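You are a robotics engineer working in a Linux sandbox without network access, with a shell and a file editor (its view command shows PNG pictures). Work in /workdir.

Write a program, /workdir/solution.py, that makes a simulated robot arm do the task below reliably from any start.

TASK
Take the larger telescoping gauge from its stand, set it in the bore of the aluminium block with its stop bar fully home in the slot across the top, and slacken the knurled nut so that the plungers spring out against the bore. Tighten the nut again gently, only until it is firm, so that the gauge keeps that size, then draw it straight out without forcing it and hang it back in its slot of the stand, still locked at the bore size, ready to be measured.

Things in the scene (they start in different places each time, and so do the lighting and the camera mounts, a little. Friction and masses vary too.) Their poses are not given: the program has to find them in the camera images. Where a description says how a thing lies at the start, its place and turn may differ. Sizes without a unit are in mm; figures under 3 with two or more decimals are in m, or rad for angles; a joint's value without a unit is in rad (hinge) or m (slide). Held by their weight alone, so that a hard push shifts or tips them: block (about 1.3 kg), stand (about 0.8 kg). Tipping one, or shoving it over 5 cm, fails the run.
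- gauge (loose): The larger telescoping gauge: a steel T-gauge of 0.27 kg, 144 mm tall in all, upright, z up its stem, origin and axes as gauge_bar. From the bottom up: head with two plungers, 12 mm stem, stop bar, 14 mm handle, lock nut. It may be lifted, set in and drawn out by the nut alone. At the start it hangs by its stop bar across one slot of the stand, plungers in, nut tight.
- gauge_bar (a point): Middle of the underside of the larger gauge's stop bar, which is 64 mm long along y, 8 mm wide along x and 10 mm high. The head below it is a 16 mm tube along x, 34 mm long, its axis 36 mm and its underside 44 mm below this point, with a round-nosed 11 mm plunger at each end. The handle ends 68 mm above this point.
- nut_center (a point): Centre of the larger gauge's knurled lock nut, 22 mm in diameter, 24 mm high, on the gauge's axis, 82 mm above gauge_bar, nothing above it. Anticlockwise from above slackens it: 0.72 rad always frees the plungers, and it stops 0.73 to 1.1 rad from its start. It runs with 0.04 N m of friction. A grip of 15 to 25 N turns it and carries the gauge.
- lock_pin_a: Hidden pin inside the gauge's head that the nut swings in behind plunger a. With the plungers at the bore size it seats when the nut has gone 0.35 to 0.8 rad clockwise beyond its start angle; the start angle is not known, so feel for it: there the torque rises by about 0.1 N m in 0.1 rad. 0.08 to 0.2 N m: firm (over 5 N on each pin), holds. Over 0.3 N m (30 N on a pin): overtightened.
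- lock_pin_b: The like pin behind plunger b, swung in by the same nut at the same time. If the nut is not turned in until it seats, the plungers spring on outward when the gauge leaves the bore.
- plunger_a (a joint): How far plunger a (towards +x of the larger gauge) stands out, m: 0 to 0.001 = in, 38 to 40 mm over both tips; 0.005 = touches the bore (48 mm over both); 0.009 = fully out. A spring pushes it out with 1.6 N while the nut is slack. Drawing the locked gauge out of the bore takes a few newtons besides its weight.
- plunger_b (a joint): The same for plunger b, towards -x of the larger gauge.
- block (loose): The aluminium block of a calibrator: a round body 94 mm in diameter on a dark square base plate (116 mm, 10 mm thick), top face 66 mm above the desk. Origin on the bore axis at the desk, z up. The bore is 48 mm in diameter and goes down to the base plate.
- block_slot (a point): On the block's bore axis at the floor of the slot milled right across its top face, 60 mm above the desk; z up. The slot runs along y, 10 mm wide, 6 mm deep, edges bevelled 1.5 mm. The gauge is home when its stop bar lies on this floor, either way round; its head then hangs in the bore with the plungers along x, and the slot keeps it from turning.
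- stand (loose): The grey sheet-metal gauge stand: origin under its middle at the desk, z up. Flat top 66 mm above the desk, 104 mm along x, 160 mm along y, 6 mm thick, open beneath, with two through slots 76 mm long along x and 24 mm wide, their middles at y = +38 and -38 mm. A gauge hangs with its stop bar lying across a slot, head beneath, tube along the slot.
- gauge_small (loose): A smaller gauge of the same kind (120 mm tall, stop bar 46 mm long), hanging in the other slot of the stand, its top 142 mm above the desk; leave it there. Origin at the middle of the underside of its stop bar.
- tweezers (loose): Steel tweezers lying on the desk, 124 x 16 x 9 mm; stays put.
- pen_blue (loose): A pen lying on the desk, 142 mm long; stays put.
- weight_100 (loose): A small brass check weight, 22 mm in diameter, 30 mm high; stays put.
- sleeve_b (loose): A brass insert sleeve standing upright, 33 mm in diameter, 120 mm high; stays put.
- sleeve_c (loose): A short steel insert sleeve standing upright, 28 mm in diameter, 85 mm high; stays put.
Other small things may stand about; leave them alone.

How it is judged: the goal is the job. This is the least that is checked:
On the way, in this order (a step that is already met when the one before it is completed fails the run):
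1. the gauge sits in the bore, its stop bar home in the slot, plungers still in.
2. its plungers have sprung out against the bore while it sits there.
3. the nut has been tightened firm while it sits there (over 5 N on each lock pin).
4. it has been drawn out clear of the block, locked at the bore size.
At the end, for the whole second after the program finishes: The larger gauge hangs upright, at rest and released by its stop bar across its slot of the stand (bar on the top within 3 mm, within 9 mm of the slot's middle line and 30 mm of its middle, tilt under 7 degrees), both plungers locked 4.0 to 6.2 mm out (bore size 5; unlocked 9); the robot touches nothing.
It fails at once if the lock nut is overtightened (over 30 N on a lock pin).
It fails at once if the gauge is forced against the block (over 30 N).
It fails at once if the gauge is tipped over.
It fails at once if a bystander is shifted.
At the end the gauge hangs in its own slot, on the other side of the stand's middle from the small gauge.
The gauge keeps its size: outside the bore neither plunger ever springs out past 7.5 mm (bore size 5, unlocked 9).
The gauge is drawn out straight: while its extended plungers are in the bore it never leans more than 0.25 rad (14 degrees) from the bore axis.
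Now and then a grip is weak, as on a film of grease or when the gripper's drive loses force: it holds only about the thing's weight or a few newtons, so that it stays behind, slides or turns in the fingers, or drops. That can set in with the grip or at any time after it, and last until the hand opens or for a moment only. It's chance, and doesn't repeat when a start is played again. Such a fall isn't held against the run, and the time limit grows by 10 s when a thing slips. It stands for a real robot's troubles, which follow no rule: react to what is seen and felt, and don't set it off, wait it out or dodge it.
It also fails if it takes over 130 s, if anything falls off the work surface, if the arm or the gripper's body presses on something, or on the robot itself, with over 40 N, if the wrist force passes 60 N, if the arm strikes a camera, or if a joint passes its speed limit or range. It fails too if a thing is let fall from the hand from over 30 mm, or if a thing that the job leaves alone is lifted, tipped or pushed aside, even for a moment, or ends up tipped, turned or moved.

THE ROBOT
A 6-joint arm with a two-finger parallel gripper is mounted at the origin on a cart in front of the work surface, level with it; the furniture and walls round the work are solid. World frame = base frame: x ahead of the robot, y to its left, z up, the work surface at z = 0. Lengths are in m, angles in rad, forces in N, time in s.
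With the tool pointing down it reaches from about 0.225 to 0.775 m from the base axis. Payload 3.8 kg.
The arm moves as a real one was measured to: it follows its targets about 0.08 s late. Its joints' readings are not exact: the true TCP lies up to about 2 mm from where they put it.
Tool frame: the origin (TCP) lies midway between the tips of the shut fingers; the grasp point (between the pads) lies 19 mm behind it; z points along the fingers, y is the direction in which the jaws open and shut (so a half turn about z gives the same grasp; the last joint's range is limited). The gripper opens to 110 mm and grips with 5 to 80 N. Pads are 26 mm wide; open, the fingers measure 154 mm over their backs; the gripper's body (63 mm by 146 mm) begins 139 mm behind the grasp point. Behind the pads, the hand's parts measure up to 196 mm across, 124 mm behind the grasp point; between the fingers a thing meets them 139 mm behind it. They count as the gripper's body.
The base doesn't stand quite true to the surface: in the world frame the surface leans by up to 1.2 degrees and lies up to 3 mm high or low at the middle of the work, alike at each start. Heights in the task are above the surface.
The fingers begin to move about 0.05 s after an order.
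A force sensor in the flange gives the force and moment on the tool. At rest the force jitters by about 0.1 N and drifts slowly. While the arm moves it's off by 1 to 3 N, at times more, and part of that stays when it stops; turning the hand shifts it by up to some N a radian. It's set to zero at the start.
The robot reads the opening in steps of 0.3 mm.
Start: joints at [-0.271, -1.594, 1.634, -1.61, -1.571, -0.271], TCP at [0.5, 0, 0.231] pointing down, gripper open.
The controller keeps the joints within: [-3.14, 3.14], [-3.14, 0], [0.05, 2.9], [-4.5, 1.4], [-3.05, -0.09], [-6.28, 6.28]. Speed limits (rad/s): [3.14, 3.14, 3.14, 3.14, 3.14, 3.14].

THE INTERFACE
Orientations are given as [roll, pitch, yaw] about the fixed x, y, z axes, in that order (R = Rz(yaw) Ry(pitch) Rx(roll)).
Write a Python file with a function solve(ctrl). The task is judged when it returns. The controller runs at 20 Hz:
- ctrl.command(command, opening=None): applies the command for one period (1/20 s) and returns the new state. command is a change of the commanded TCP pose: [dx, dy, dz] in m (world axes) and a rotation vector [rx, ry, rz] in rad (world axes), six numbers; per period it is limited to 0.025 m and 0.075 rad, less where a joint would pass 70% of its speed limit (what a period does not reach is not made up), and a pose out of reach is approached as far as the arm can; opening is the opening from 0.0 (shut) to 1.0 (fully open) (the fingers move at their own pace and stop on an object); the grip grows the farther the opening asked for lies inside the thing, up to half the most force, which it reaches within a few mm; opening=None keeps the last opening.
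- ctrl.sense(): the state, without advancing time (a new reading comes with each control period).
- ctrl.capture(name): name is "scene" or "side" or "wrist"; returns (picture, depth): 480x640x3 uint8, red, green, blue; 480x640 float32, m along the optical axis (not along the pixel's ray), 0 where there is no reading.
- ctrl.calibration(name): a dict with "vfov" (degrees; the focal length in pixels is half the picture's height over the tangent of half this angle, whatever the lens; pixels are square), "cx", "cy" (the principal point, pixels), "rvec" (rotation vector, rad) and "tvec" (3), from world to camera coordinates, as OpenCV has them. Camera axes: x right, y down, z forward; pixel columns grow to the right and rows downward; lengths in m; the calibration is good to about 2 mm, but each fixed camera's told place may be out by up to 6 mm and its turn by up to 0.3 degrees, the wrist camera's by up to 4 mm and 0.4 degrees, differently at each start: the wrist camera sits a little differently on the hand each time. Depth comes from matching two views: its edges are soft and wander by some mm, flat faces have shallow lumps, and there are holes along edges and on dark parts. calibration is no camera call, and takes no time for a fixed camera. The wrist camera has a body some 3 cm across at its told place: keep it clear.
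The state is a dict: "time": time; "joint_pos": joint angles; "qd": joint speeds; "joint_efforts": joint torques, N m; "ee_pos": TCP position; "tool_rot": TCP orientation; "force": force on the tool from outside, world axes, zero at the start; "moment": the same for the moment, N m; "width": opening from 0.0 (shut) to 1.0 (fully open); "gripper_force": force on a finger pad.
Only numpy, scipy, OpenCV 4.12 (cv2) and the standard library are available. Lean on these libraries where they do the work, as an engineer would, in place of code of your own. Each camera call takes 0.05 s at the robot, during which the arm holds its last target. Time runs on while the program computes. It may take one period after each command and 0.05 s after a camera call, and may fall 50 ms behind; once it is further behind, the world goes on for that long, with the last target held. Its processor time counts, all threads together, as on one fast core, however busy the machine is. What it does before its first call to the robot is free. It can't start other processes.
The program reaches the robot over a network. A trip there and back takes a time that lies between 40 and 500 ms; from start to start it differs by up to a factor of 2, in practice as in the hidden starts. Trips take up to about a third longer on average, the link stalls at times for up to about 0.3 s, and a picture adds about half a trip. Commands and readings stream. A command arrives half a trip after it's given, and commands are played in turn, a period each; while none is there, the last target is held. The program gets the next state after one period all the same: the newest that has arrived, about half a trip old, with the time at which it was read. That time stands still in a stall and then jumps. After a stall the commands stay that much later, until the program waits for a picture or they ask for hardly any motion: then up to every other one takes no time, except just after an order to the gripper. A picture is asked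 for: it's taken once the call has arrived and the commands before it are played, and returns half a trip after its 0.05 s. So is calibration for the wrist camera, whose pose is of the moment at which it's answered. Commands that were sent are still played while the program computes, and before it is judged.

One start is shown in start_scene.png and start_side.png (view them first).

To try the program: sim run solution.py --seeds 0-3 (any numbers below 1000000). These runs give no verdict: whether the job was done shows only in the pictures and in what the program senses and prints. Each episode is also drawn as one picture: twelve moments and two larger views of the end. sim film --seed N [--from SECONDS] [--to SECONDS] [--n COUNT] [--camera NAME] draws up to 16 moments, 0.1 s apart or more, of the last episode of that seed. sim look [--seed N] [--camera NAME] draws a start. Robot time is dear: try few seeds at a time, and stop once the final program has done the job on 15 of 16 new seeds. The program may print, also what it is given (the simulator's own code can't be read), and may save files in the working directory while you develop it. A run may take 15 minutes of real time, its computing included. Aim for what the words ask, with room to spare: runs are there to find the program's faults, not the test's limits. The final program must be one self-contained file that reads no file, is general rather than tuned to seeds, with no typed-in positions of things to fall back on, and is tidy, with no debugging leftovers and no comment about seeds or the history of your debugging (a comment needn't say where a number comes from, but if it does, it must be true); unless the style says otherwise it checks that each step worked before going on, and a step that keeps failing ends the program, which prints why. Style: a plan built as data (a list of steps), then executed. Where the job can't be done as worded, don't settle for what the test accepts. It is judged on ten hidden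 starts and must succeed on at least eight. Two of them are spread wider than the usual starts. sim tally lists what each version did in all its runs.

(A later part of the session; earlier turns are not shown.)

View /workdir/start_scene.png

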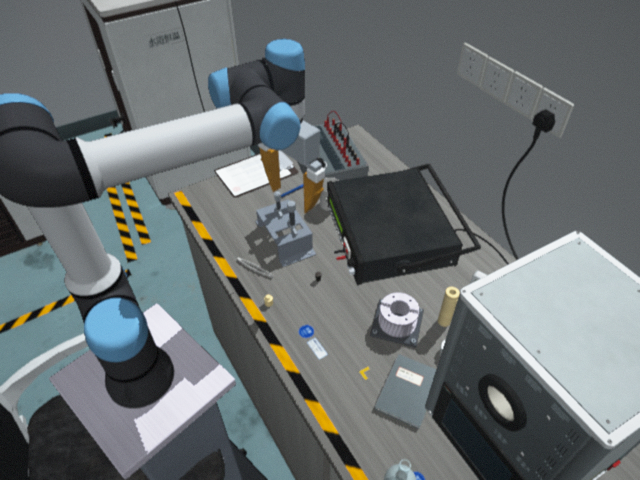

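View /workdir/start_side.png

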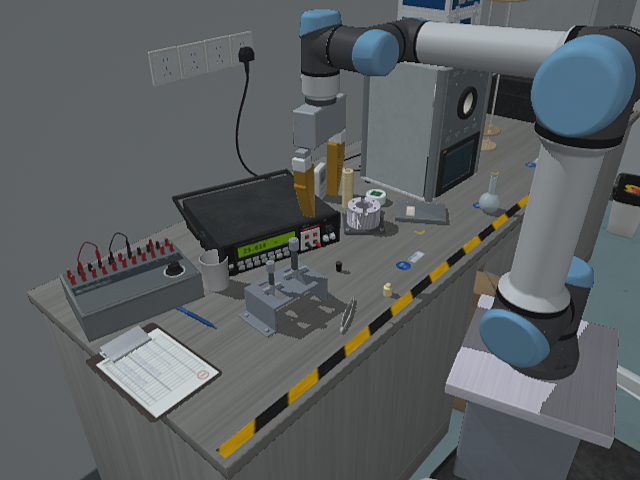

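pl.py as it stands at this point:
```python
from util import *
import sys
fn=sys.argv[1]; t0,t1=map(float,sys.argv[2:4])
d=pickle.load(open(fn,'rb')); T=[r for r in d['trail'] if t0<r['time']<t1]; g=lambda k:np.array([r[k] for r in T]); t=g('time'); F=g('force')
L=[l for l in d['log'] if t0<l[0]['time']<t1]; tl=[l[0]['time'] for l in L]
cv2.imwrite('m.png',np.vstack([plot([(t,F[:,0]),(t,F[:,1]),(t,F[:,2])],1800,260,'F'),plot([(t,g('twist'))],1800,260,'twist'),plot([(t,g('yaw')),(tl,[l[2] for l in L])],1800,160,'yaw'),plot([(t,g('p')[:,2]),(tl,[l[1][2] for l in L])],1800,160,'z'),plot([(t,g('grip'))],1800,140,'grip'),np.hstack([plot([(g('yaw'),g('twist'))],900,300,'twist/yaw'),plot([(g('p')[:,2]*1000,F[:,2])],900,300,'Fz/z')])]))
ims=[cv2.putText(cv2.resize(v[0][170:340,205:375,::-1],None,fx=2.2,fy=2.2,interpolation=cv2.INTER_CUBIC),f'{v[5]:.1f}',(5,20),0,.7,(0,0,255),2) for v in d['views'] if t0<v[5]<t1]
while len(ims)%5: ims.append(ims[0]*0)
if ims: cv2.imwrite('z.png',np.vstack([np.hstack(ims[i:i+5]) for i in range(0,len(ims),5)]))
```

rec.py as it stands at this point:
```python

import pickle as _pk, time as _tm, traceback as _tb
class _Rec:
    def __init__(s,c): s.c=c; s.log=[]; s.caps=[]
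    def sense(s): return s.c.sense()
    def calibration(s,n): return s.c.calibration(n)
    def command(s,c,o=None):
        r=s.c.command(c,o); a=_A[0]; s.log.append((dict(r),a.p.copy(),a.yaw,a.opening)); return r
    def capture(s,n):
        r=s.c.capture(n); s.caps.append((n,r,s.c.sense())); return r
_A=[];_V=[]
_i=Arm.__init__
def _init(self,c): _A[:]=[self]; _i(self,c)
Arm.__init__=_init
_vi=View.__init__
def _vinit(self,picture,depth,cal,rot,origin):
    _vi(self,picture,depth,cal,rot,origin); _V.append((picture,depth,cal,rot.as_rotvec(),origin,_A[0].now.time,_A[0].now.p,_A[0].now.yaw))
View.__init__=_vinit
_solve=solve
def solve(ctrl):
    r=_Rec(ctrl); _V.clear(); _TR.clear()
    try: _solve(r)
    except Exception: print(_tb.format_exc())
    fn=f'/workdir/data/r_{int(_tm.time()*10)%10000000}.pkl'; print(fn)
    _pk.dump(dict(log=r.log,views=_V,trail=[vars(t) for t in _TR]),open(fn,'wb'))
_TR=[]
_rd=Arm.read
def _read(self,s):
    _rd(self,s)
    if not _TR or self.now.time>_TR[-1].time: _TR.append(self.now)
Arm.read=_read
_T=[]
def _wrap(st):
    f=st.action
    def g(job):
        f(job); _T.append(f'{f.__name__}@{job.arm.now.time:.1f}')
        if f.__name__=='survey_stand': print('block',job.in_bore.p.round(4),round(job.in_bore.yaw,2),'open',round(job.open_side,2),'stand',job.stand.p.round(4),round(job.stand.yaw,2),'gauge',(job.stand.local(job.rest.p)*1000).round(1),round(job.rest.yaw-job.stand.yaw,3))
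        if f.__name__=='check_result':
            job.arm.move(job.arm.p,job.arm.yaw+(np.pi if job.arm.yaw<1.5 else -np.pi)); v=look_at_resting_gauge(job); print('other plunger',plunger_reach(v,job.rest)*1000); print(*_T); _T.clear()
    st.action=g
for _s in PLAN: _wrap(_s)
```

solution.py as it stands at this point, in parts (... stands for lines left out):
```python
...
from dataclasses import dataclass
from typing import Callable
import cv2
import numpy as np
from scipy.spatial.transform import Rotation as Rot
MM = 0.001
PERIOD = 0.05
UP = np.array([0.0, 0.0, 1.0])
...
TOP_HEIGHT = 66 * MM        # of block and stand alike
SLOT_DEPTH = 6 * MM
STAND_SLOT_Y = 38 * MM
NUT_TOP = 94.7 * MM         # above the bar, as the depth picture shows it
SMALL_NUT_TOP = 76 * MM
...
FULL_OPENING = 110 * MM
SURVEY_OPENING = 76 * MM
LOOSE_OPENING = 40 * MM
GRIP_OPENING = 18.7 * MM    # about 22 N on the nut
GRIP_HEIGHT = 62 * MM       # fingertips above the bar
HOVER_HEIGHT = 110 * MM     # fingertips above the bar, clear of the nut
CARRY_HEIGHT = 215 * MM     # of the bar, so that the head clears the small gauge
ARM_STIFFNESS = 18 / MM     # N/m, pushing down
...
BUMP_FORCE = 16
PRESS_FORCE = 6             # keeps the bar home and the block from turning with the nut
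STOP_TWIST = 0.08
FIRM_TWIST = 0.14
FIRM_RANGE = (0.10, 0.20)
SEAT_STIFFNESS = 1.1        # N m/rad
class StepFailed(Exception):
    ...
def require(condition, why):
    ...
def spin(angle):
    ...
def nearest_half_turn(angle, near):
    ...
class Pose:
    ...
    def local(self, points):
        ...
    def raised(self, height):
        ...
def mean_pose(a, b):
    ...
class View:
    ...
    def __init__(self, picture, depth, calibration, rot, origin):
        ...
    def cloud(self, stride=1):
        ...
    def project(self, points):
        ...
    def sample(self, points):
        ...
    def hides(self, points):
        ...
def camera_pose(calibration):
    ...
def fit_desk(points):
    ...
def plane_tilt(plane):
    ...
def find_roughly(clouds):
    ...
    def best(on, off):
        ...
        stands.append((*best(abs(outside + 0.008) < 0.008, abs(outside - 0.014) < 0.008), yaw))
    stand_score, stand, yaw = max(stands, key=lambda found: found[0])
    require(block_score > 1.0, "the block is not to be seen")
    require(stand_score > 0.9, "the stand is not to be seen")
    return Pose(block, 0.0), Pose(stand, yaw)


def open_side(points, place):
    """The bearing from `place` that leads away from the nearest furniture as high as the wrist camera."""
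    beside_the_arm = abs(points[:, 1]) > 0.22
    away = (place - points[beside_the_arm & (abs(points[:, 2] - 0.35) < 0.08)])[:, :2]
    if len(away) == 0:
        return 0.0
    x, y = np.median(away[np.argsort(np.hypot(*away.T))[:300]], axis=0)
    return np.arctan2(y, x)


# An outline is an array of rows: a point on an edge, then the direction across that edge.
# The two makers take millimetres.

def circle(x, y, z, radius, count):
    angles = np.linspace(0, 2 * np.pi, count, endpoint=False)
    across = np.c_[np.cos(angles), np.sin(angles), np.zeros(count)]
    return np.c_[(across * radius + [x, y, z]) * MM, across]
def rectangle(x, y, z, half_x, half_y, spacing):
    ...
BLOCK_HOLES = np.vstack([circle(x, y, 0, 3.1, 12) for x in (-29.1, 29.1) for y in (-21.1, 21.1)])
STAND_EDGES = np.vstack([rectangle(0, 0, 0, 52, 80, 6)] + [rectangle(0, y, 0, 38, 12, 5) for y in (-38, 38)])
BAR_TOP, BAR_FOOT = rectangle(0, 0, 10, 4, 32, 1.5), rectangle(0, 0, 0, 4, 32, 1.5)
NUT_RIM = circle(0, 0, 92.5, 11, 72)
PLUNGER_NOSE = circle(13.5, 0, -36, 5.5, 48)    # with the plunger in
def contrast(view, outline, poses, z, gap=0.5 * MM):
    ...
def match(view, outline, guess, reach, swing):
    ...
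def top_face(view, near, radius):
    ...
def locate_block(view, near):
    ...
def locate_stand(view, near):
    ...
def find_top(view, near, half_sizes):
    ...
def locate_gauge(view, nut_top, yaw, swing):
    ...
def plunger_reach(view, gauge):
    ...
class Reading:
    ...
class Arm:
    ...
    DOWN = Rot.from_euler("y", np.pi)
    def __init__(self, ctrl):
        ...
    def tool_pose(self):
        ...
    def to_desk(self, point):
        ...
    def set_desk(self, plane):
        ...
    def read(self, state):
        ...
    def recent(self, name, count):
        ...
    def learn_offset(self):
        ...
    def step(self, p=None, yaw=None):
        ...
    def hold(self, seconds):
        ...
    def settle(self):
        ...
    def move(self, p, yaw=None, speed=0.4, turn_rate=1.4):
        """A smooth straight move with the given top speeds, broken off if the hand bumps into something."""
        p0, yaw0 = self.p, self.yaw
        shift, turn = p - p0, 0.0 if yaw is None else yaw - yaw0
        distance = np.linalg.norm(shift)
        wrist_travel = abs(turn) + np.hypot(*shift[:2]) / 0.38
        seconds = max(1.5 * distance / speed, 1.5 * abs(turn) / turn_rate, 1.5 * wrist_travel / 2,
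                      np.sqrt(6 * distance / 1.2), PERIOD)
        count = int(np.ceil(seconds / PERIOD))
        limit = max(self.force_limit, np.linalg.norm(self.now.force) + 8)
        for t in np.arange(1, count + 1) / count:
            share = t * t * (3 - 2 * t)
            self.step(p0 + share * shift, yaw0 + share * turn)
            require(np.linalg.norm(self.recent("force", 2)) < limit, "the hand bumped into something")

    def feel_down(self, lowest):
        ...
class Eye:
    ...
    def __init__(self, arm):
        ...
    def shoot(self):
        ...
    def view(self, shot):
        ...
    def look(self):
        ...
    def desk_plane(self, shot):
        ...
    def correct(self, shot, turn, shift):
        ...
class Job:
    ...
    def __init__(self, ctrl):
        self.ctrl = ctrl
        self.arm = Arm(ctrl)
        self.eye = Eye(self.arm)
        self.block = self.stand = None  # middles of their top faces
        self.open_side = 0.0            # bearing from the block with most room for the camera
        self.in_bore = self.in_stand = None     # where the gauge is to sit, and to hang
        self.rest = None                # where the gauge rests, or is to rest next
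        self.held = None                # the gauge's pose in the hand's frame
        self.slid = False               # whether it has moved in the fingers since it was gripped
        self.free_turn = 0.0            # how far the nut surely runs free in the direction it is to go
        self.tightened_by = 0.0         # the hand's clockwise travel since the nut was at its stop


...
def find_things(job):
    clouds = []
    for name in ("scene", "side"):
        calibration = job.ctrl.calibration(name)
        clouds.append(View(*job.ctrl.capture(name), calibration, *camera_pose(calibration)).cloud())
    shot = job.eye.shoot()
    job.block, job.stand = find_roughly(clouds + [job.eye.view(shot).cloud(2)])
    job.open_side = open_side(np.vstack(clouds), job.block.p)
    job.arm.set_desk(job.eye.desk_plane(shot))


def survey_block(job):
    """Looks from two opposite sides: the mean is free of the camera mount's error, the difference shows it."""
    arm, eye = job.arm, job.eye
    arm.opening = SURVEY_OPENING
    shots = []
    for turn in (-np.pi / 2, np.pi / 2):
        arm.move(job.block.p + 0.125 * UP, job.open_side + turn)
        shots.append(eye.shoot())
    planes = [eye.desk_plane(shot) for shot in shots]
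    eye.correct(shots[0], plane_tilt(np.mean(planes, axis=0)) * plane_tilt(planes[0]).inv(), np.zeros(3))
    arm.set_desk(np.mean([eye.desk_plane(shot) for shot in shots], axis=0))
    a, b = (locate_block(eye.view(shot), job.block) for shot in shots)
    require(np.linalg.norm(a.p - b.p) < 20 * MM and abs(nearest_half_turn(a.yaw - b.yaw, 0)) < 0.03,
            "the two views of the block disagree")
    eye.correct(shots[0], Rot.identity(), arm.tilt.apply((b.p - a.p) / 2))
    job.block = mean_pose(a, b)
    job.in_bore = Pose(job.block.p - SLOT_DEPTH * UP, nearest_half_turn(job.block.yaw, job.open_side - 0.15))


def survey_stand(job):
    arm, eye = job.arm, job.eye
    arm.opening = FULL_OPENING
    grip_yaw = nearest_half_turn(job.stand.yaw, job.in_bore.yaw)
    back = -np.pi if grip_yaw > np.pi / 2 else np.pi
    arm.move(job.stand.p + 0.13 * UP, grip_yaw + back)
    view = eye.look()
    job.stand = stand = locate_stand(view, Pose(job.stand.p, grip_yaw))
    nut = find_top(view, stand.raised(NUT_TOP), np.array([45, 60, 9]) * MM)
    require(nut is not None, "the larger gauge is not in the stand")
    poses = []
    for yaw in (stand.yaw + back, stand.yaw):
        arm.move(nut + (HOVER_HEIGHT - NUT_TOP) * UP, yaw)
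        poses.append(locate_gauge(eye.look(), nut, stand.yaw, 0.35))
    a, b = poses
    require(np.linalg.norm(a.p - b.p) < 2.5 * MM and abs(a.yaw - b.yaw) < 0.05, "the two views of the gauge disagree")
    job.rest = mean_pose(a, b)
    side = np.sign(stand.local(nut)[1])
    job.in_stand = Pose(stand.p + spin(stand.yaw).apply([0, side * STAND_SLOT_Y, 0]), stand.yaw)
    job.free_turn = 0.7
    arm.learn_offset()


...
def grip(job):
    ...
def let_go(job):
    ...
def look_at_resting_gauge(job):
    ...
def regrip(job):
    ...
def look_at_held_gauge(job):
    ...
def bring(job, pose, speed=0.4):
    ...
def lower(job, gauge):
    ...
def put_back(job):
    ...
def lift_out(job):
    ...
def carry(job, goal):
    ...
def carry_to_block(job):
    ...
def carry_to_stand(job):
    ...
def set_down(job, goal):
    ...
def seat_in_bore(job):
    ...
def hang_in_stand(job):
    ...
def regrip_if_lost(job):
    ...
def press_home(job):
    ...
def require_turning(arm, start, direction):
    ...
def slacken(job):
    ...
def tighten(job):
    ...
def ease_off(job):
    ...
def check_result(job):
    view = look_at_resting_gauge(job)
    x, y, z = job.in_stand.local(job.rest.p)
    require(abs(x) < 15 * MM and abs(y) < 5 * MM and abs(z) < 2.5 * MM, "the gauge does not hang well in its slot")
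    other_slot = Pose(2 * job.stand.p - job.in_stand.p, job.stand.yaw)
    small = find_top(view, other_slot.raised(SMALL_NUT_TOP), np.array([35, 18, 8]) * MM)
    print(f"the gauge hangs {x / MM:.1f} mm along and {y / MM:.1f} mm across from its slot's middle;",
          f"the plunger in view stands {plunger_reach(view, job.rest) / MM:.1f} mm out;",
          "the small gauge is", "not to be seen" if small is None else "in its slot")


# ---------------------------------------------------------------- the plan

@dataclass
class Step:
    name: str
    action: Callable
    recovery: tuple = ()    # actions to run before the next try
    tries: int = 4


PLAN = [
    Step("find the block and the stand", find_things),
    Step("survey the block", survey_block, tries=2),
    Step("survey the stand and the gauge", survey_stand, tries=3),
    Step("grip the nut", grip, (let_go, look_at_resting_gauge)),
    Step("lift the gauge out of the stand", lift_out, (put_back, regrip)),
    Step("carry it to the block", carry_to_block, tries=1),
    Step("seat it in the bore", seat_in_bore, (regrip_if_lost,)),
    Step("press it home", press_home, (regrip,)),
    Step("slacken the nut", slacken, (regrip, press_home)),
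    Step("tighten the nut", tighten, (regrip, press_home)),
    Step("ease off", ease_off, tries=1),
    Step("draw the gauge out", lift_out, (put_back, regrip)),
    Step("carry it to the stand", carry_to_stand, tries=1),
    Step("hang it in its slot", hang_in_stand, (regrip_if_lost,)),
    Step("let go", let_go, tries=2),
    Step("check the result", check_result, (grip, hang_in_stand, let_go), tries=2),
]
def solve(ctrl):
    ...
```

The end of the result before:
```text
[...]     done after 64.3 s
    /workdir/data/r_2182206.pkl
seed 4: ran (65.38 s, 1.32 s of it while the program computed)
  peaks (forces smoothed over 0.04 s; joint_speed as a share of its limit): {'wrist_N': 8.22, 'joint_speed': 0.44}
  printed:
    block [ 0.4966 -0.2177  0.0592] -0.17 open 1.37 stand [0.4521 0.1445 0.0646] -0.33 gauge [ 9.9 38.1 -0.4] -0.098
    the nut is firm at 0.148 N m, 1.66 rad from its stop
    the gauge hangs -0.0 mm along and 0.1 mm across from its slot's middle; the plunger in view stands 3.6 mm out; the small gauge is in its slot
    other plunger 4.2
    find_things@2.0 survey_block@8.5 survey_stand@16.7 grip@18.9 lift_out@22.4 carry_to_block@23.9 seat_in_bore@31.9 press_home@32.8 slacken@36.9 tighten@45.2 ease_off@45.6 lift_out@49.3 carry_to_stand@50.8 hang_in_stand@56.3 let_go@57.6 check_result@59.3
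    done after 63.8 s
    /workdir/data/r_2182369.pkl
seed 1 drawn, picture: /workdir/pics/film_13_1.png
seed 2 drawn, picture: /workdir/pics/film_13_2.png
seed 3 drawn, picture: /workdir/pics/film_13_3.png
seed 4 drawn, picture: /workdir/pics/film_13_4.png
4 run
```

```bash
cd /workdir; cat > t5.py <<'E'
from solution import *
import pickle,sys
def mk(v): return View(v[0],v[1],v[2],Rot.from_rotvec(v[3]),v[4])
rows=[]
for fn in sys.argv[1:]:
  d=pickle.load(open(fn,'rb')); V=d['views']; r=[]
  first=[i for i,v in enumerate(V) if v[5]>11][1:3]
  for i in first+[-2,-1]:
    v=V[i]; W=mk(v); nut=find_top(W,Pose(v[6]-.015*UP,v[7]),np.array([.02,.02,.01])); g=locate_gauge(W,nut,v[7],.35)
    x,y=np.meshgrid(np.arange(32,-2,-.1),np.arange(14,-14,-.1),indexing='ij'); P=g.p+spin(g.yaw).apply(np.stack([x,y,0*x-36],-1).reshape(-1,3)*MM); 
    im=cv2.remap(W.picture,W.project(P.reshape(*x.shape,3))[0],None,cv2.INTER_CUBIC); im=cv2.normalize(im,None,0,255,cv2.NORM_MINMAX)[...,::-1].copy()
    for xx in (17,19,24,28): cv2.line(im,(0,int((32-xx)*10)),(70,int((32-xx)*10)),(0,0,255)); cv2.line(im,(210,int((32-xx)*10)),(280,int((32-xx)*10)),(0,0,255))
    cv2.putText(im,f'{plunger_reach(W,g)*1000:.1f}',(5,20),0,.7,(0,255,0),2); r.append(im)
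  rows.append(np.hstack(r))
cv2.imwrite('z.png',np.vstack(rows))
E
python3 t5.py data/r_2182241.pkl data/r_2182290.pkl data/r_2182206.pkl data/r_2182369.pkl; cp z.png z0.png
python3 pl.py data/r_2182290.pkl 18 62
python3 -c "
from solution import *; import pickle
d=pickle.load(open('data/r_2182369.pkl','rb')); im=np.zeros((600,900,3),np.uint8)
for v,c in zip(d['views'][:2],((0,255,0),(0,0,255))):
  P=View(v[0],v[1],v[2],Rot.from_rotvec(v[3]),v[4]).cloud(); P=P[(abs(P[:,2]-.35)<.08)&(P[:,0]>0)&(P[:,0]<1.19)&(abs(P[:,1])<.89)]
  im[((1.2-P[:,0])*500).astype(int),((.9-P[:,1])*500).astype(int)]=c
cv2.circle(im,(int((.9+.218)*500),int((1.2-.497)*500)),50,(255,255,255)); cv2.imwrite('z1.png',im)"
```

View /workdir/z0.png

View /workdir/m.png

View /workdir/z1.png

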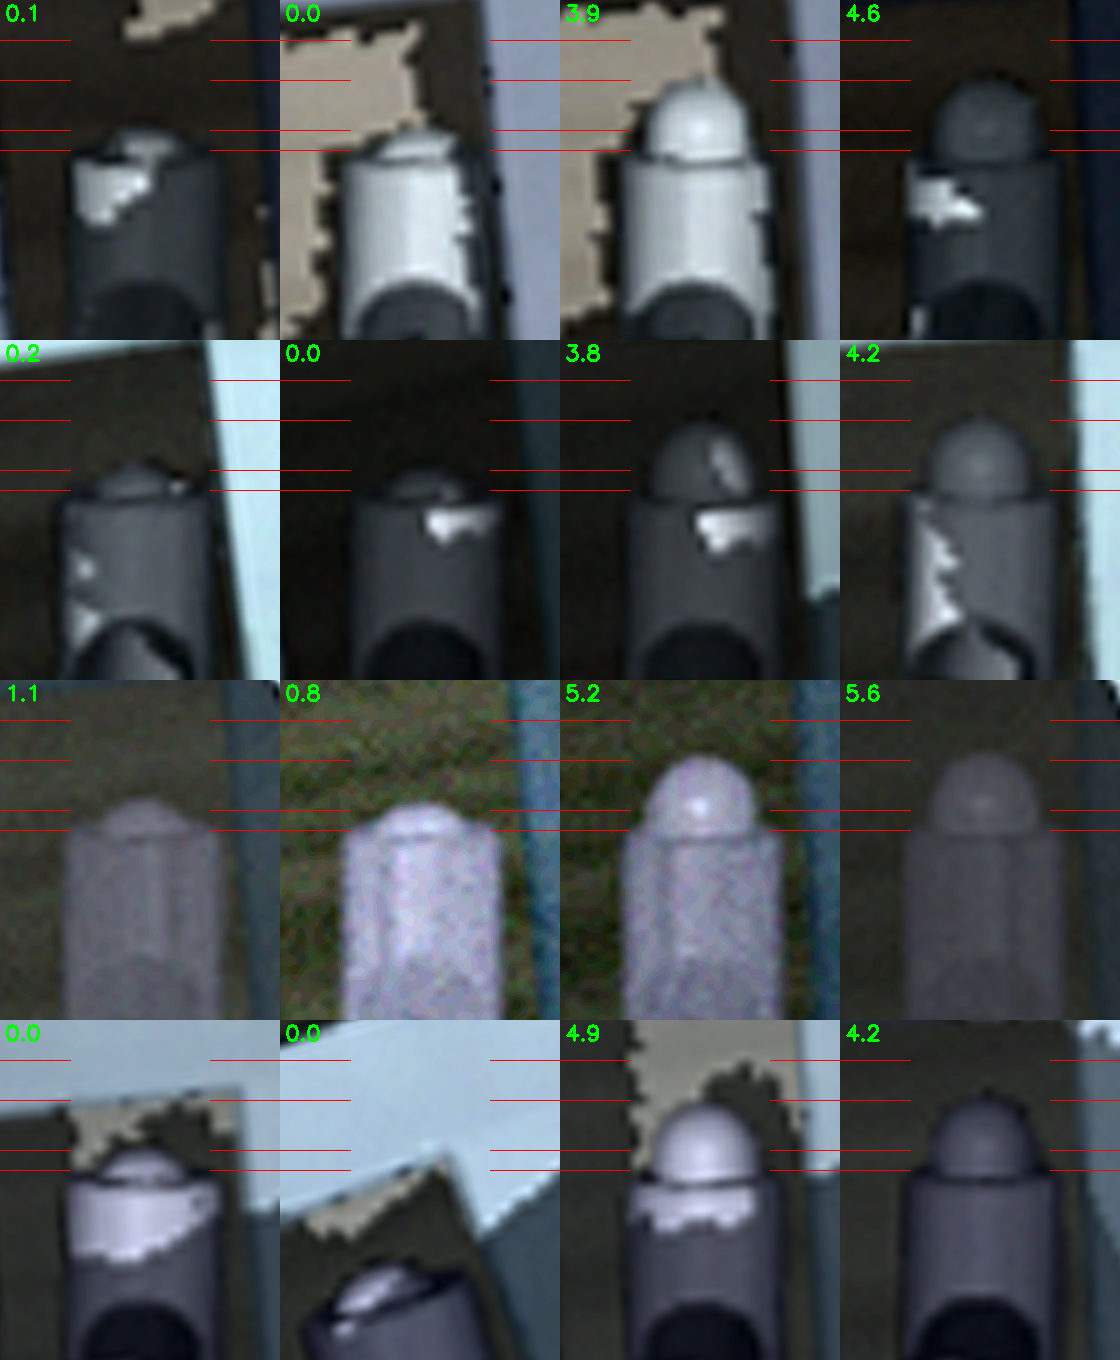

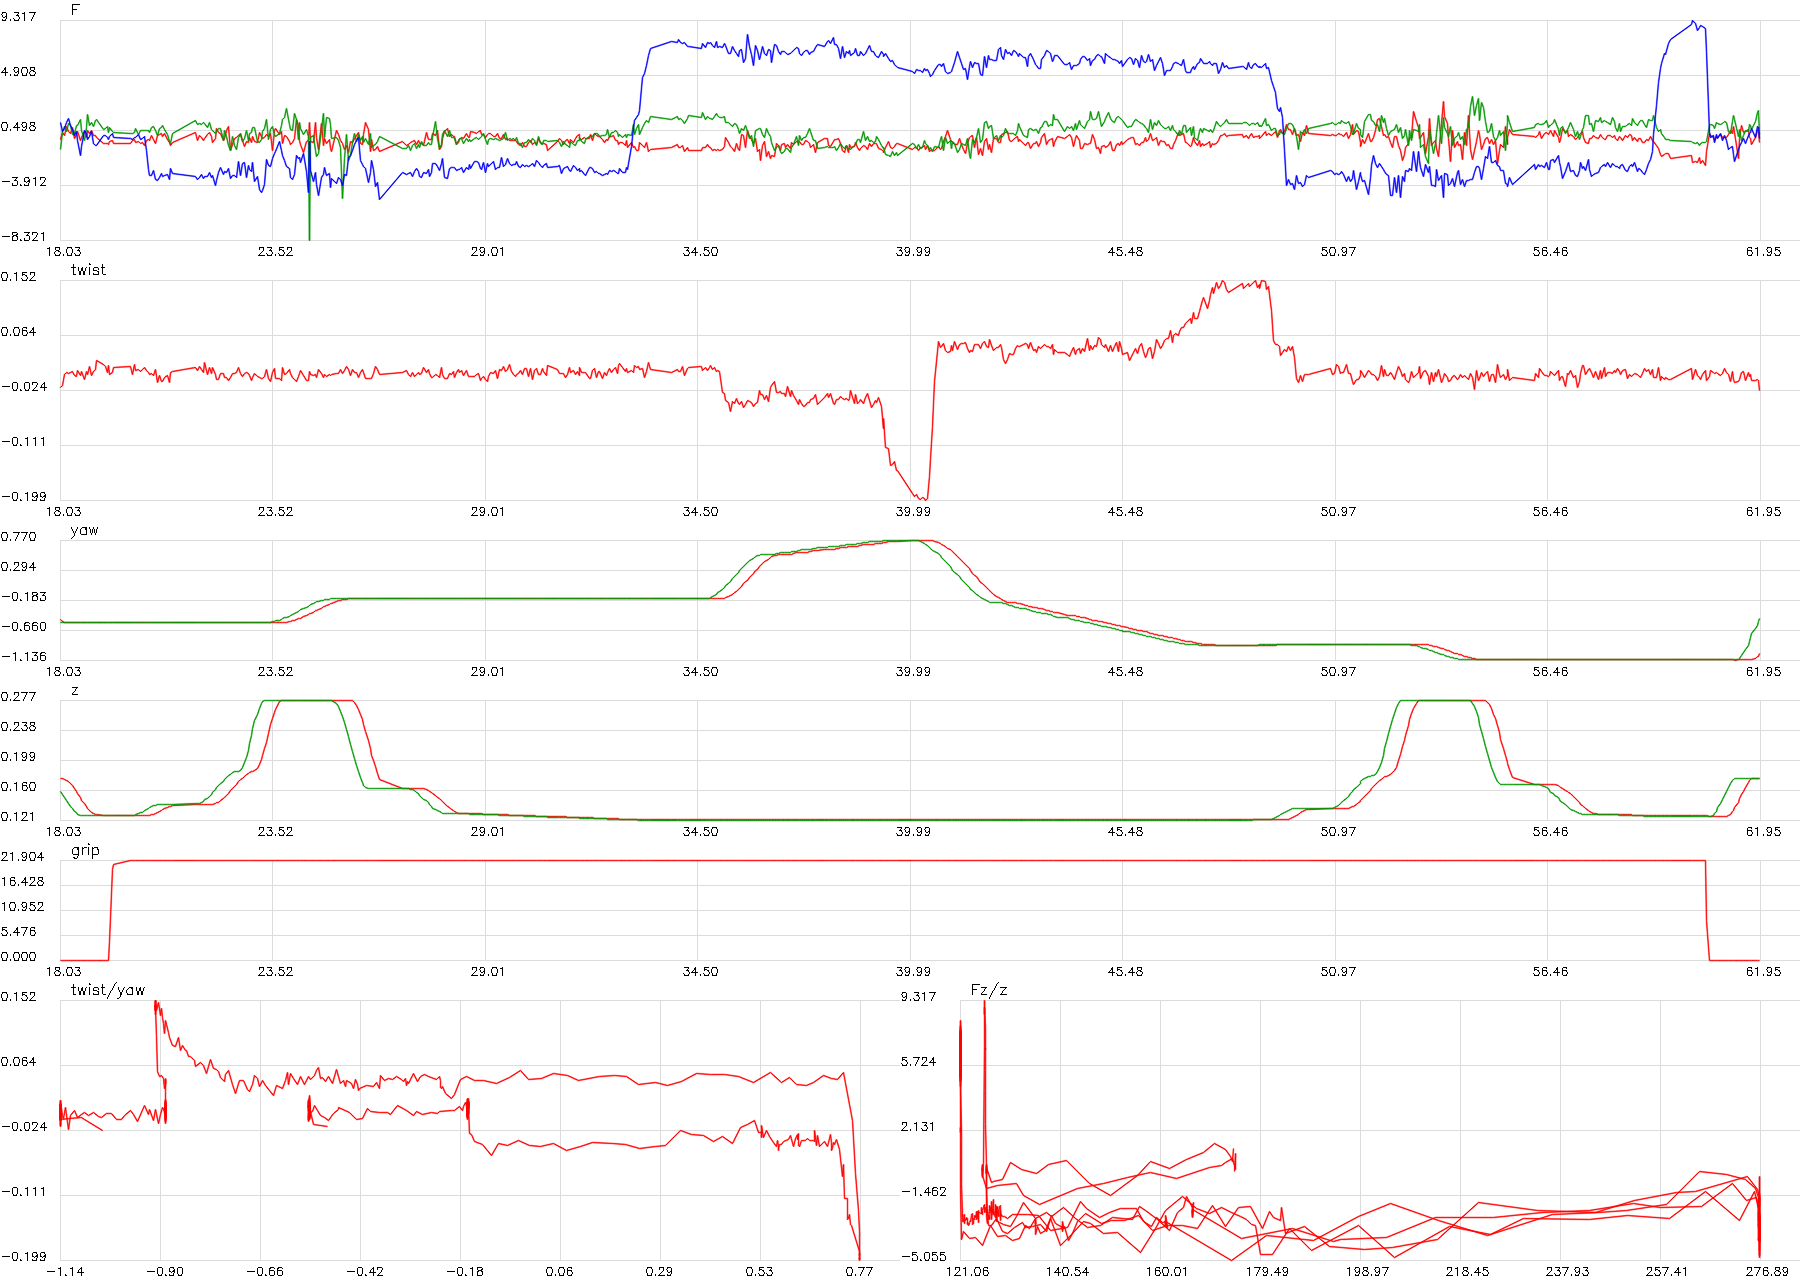

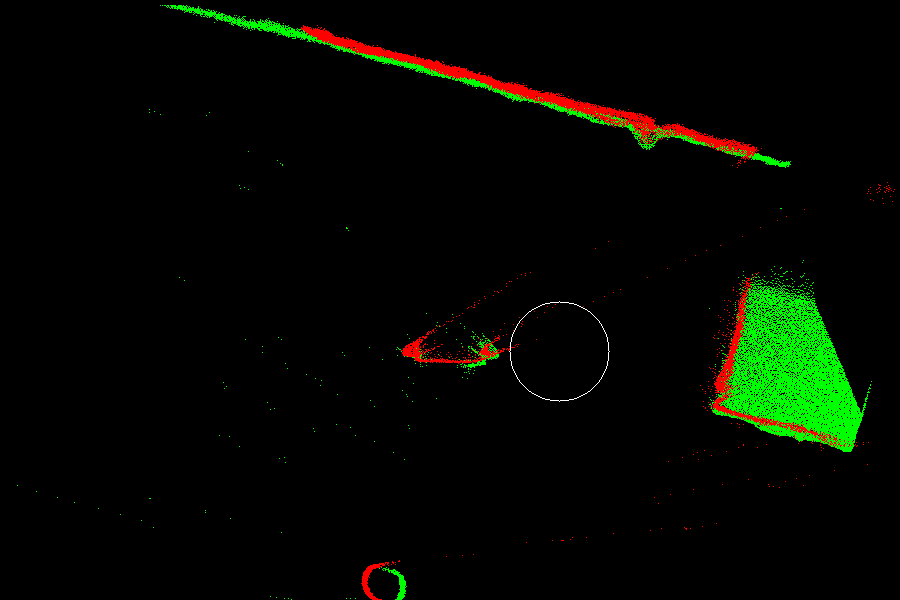

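```bash
cd /workdir; python3 - <<'E'
s=open('solution.py').read()
def rep(a,b):
    global s
    assert s.count(a)==1,a
    s=s.replace(a,b)
a=s.index('def open_side'); b=s.index('# An outline is'); s=s[:a]+s[b:]
rep("        self.open_side = 0.0            # bearing from the block with most room for the camera\n","")
rep("    job.open_side = open_side(np.vstack(clouds), job.block.p)\n","")
rep("for turn in (-np.pi / 2, np.pi / 2):\n        arm.move(job.block.p + 0.125 * UP, job.open_side + turn)","for yaw in (-np.pi / 2, np.pi / 2):\n        arm.move(job.block.p + 0.125 * UP, yaw)")
rep("nearest_half_turn(job.block.yaw, job.open_side - 0.15)","nearest_half_turn(job.block.yaw, 0)")
rep("""    grip_yaw = nearest_half_turn(job.stand.yaw, job.in_bore.yaw)
    back = -np.pi if grip_yaw > np.pi / 2 else np.pi
    arm.move(job.stand.p + 0.13 * UP, grip_yaw + back)
    view = eye.look()
    job.stand = stand = locate_stand(view, Pose(job.stand.p, grip_yaw))""","""    arm.move(job.stand.p + 0.13 * UP, job.stand.yaw + np.pi)
    view = eye.look()
    job.stand = stand = locate_stand(view, job.stand)""")
rep("(stand.yaw + back, stand.yaw)","(stand.yaw + np.pi, stand.yaw)")
rep("""            require(np.linalg.norm(self.recent("force", 2)) < limit, "the hand bumped into something")""",
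"""            require(min(np.linalg.norm(r.force) for r in self.trail[-3:]) < limit, "the hand bumped into something")""")
rep("carry_to_block, tries=1","carry_to_block, tries=2"); rep("carry_to_stand, tries=1","carry_to_stand, tries=2")
open('solution.py','w').write(s)
E
sed -i "s/,'open',round(job.open_side,2)//; s/job.arm.move(job.arm.p,job.arm.yaw+.*print('other plunger',plunger_reach(v,job.rest)\*1000); //" rec.py
cat solution.py rec.py > dev.py; sim run dev.py --seeds 10-17 | grep -v drawn
```

```text
seed 10: ran (60.54 s, 1.16 s of it while the program computed)
  peaks (forces smoothed over 0.04 s; joint_speed as a share of its limit): {'wrist_N': 7.98, 'joint_speed': 0.44}
  printed:
    block [ 0.4378 -0.2823  0.0597] -0.11 stand [0.4541 0.0305 0.0652] 0.06 gauge [-1.2 40.3  0.3] -0.107
    the nut is firm at 0.152 N m, 1.69 rad from its stop
    the gauge hangs -0.1 mm along and -0.1 mm across from its slot's middle; the plunger in view stands 5.0 mm out; the small gauge is in its slot
    find_things@2.0 survey_block@9.0 survey_stand@17.6 grip@19.8 lift_out@23.2 carry_to_block@24.6 seat_in_bore@32.2 press_home@33.1 slacken@37.7 tighten@45.7 ease_off@46.1 lift_out@49.7 carry_to_stand@51.0 hang_in_stand@56.2 let_go@57.4 check_result@59.0
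    done after 59.0 s
    /workdir/data/r_2185292.pkl
seed 11: ran (62.27 s, 1.24 s of it while the program computed)
  peaks (forces smoothed over 0.04 s; joint_speed as a share of its limit): {'wrist_N': 7.92, 'joint_speed': 0.44}
  printed:
    block [ 0.4817 -0.2906  0.0596] -0.22 stand [0.474  0.1409 0.0648] -0.37 gauge [11.3 38.4 -0. ] -0.1
    the nut is firm at 0.137 N m, 1.66 rad from its stop
    the gauge hangs -0.1 mm along and -0.4 mm across from its slot's middle; the plunger in view stands 4.5 mm out; the small gauge is in its slot
    find_things@1.9 survey_block@9.1 survey_stand@17.6 grip@19.8 lift_out@23.2 carry_to_block@24.9 seat_in_bore@32.6 press_home@33.4 slacken@38.9 tighten@47.0 ease_off@47.4 lift_out@50.8 carry_to_stand@52.6 hang_in_stand@58.1 let_go@59.2 check_result@60.7
    done after 60.7 s
    /workdir/data/r_2185288.pkl
seed 12: ran (61.22 s, 1.62 s of it while the program computed)
  peaks (forces smoothed over 0.04 s; joint_speed as a share of its limit): {'wrist_N': 8.14, 'joint_speed': 0.44}
  printed:
    block [ 0.4291 -0.2076  0.0597] -0.09 stand [0.5364 0.1909 0.0648] -0.38 gauge [ 9.9 39.7  0.1] -0.098
    the nut is firm at 0.135 N m, 1.66 rad from its stop
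    the gauge hangs 0.0 mm along and -0.4 mm across from its slot's middle; the plunger in view stands 4.8 mm out; the small gauge is in its slot
    find_things@1.9 survey_block@9.0 survey_stand@17.5 grip@19.8 lift_out@23.2 carry_to_block@24.9 seat_in_bore@32.6 press_home@34.3 slacken@38.1 tighten@45.9 ease_off@46.3 lift_out@49.8 carry_to_stand@51.5 hang_in_stand@56.8 let_go@57.9 check_result@59.6
    done after 59.6 s
    /workdir/data/r_2185238.pkl
seed 13: ran (66.98 s, 1.41 s of it while the program computed)
  peaks (forces smoothed over 0.04 s; joint_speed as a share of its limit): {'wrist_N': 7.96, 'joint_speed': 0.44}
  printed:
    block [ 0.4486 -0.2787  0.0599] -0.01 stand [0.4877 0.0885 0.0653] -0.44 gauge [10.4 40.   0.3] -0.076
    the nut is firm at 0.140 N m, 1.67 rad from its stop
    the gauge hangs 0.0 mm along and -0.4 mm across from its slot's middle; the plunger in view stands 5.1 mm out; the small gauge is in its slot
    find_things@2.3 survey_block@9.4 survey_stand@18.1 grip@20.4 lift_out@24.0 carry_to_block@25.6 seat_in_bore@33.9 press_home@34.8 slacken@43.0 tighten@51.6 ease_off@52.0 lift_out@55.6 carry_to_stand@57.1 hang_in_stand@62.6 let_go@63.8 check_result@65.3
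    done after 65.3 s
    /workdir/data/r_2185450.pkl
seed 14: ran (67.94 s, 1.7 s of it while the program computed)
  peaks (forces smoothed over 0.04 s; joint_speed as a share of its limit): {'wrist_N': 8.75, 'joint_speed': 0.5}
  printed:
    block [ 0.4095 -0.1591  0.0591] 0.53 stand [0.5772 0.0822 0.0648] -0.02 gauge [-0.6 38.1 -0.6] -0.135
    the nut is firm at 0.149 N m, 1.67 rad from its stop
    the gauge hangs 0.0 mm along and -0.1 mm across from its slot's middle; the plunger in view stands 4.4 mm out; the small gauge is in its slot
    find_things@2.3 survey_block@9.8 survey_stand@18.7 grip@21.0 lift_out@24.6 carry_to_block@25.9 seat_in_bore@35.1 press_home@36.9 slacken@42.4 tighten@51.8 ease_off@52.2 lift_out@55.9 carry_to_stand@57.2 hang_in_stand@63.3 let_go@64.5 check_result@66.2
    done after 66.2 s
    /workdir/data/r_2186953.pkl
seed 15: ran (65.88 s, 2.0 s of it while the program computed)
  peaks (forces smoothed over 0.04 s; joint_speed as a share of its limit): {'wrist_N': 8.08, 'joint_speed': 0.44}
  printed:
    block [ 0.4186 -0.2152  0.0594] -0.2 stand [0.4579 0.1574 0.0647] -0.24 gauge [-0.8 39.7 -0.2] -0.072
    the nut is firm at 0.142 N m, 1.66 rad from its stop
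    the gauge hangs -0.1 mm along and -0.5 mm across from its slot's middle; the plunger in view stands 4.3 mm out; the small gauge is in its slot
    find_things@2.4 survey_block@9.5 survey_stand@18.1 grip@20.3 lift_out@23.8 carry_to_block@25.4 seat_in_bore@33.6 press_home@35.4 slacken@42.3 tighten@50.6 ease_off@51.0 lift_out@54.6 carry_to_stand@56.1 hang_in_stand@61.7 let_go@62.9 check_result@64.3
    done after 64.3 s
    /workdir/data/r_2187022.pkl
seed 16: ran (60.85 s, 1.98 s of it while the program computed)
  peaks (forces smoothed over 0.04 s; joint_speed as a share of its limit): {'wrist_N': 7.83, 'joint_speed': 0.44}
  printed:
    block [ 0.4779 -0.2539  0.0594] 0.07 stand [0.4737 0.0129 0.065 ] 0.07 gauge [-10.7  39.3   0.1] -0.082
    the nut is firm at 0.132 N m, 1.66 rad from its stop
    the gauge hangs -0.1 mm along and -0.4 mm across from its slot's middle; the plunger in view stands 4.3 mm out; the small gauge is in its slot
    find_things@1.8 survey_block@9.0 survey_stand@17.6 grip@19.8 lift_out@23.1 carry_to_block@24.4 seat_in_bore@31.6 press_home@32.4 slacken@39.1 tighten@46.7 ease_off@47.0 lift_out@50.5 carry_to_stand@51.8 hang_in_stand@56.7 let_go@57.9 check_result@59.2
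    done after 59.2 s
    /workdir/data/r_2186967.pkl
seed 17: ran (67.06 s, 1.75 s of it while the program computed)
  peaks (forces smoothed over 0.04 s; joint_speed as a share of its limit): {'wrist_N': 7.89, 'joint_speed': 0.44}
  printed:
    block [ 0.427  -0.2216  0.0596] 0.08 stand [0.4504 0.2577 0.0648] -0.08 gauge [ 5.8 35.6 -0.1] -0.09
    the nut is firm at 0.129 N m, 1.66 rad from its stop
    the gauge hangs -0.1 mm along and -0.1 mm across from its slot's middle; the plunger in view stands 4.1 mm out; the small gauge is in its slot
    find_things@2.2 survey_block@9.5 survey_stand@18.7 grip@21.0 lift_out@24.4 carry_to_block@26.3 seat_in_bore@35.0 press_home@36.7 slacken@42.2 tighten@50.9 ease_off@51.3 lift_out@55.0 carry_to_stand@56.9 hang_in_stand@62.7 let_go@63.9 check_result@65.5
    done after 65.5 s
    /workdir/data/r_2187182.pkl
8 run
```

```bash
cd /workdir; cat > inj.py <<'E'

import os as _os
_F={}
def _pick():
    for i,f in enumerate(FAULTS):
        try: _os.mkdir(f'/workdir/lock/{i}'); return f
        except FileExistsError: pass
_cmd=_Rec.command
def _fake(r):
    r=dict(r)
    if _F.get('hide') and r['time']<_F.get('until',-1) and r['gripper_force']>0.02: r['gripper_force']=21.9
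    return r
def _command(s,c,o=None):
    if not hasattr(s,'f'): s.f=_pick(); _F.clear(); _F.update(n=0,hide=s.f[4]); print('FAULT',s.f)
    done,delay,mm,dur,_=s.f
    if len(_T)>=done: _F['n']+=1
    k=_F['n']-delay/.05
    if k>0 and o*110>30 and _F.get('on'): _F['off']=True
    if 0<k<=dur/.05+.01 and not _F.get('off') and o*110<30: o=mm/110; _F['on']=True; _F['until']=_A[0].now.time+1.2
    return _fake(_cmd(s,c,o))
_Rec.command=_command
_Rec.sense=lambda s:_fake(s.c.sense())
E
inj(){ rm -rf lock; mkdir lock; (cat solution.py rec.py inj.py; echo "FAULTS=$1") > dev.py; sim run dev.py --seeds $2 | grep -v -e peaks_x -e '^    block' ; }
declare -f inj > inj.sh
inj "[(3,0,21.6,99,1),(5,.6,21.8,.1,1),(8,1.0,21.0,99,1),(9,5.5,20.5,99,1)]" 20-23
```

```text
seed 20: ran (69.68 s, 1.97 s of it while the program computed)
  peaks (forces smoothed over 0.04 s; joint_speed as a share of its limit): {'wrist_N': 9.17, 'joint_speed': 0.44}
  printed:
    FAULT (3, 0, 21.6, 99, 1)
    21.7 s, lift the gauge out of the stand: the gauge slips in the fingers
    the nut is firm at 0.145 N m, 1.67 rad from its stop
    the gauge hangs -0.2 mm along and -0.0 mm across from its slot's middle; the plunger in view stands 5.5 mm out; the small gauge is in its slot
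    find_things@1.9 survey_block@9.0 survey_stand@17.9 grip@20.2 lift_out@30.1 carry_to_block@31.5 seat_in_bore@39.0 press_home@39.8 slacken@47.2 tighten@55.2 ease_off@55.6 lift_out@59.1 carry_to_stand@60.5 hang_in_stand@65.6 let_go@66.8 check_result@68.1
    done after 68.1 s
    /workdir/data/r_2189442.pkl
seed 21: ran (36.93 s, 1.19 s of it while the program computed)
  peaks (forces smoothed over 0.04 s; joint_speed as a share of its limit): {'wrist_N': 4.11, 'joint_speed': 0.44}
  printed:
    FAULT (5, 0.6, 21.8, 0.1, 1)
    27.9 s, seat it in the bore: the gauge has left the fingers
    30.5 s, seat it in the bore: the gauge does not stand where it should
    32.9 s, seat it in the bore: the gauge does not stand where it should
    35.3 s, seat it in the bore: the gauge does not stand where it should
    giving up: could not seat it in the bore
    /workdir/data/r_2188638.pkl
seed 22: ran (84.96 s, 1.85 s of it while the program computed)
  peaks (forces smoothed over 0.04 s; joint_speed as a share of its limit): {'wrist_N': 8.45, 'joint_speed': 0.44}
  printed:
    FAULT (9, 5.5, 20.5, 99, 1)
    59.8 s, tighten the nut: the nut is not firm at 0.09 N m
    the nut is firm at 0.172 N m, 2.18 rad from its stop
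    the gauge hangs -0.1 mm along and 0.4 mm across from its slot's middle; the plunger in view stands 4.5 mm out; the small gauge is in its slot
    find_things@2.2 survey_block@9.6 survey_stand@19.0 grip@21.4 lift_out@24.9 carry_to_block@26.7 seat_in_bore@35.2 press_home@37.0 slacken@45.4 tighten@69.7 ease_off@70.2 lift_out@73.7 carry_to_stand@75.5 hang_in_stand@81.1 let_go@82.3 check_result@83.3
    done after 83.3 s
    /workdir/data/r_2189814.pkl
seed 23: ran (80.22 s, 1.94 s of it while the program computed)
  peaks (forces smoothed over 0.04 s; joint_speed as a share of its limit): {'wrist_N': 8.61, 'joint_speed': 0.44}
  printed:
    FAULT (8, 1.0, 21.0, 99, 1)
    55.3 s, tighten the nut: the nut does not seat
    the nut is firm at 0.155 N m, 2.25 rad from its stop
    the gauge hangs -0.3 mm along and -0.3 mm across from its slot's middle; the plunger in view stands 4.8 mm out; the small gauge is in its slot
    find_things@2.1 survey_block@9.2 survey_stand@18.2 grip@20.6 lift_out@24.0 carry_to_block@25.9 seat_in_bore@34.3 press_home@36.0 slacken@44.3 tighten@65.2 ease_off@65.6 lift_out@69.1 carry_to_stand@70.9 hang_in_stand@76.3 let_go@77.5 check_result@78.5
    done after 78.5 s
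    /workdir/data/r_2189587.pkl
seed 20 drawn, picture: /workdir/pics/film_25_20.png
seed 21 drawn, picture: /workdir/pics/film_25_21.png
seed 22 drawn, picture: /workdir/pics/film_25_22.png
seed 23 drawn, picture: /workdir/pics/film_25_23.png
4 run
```

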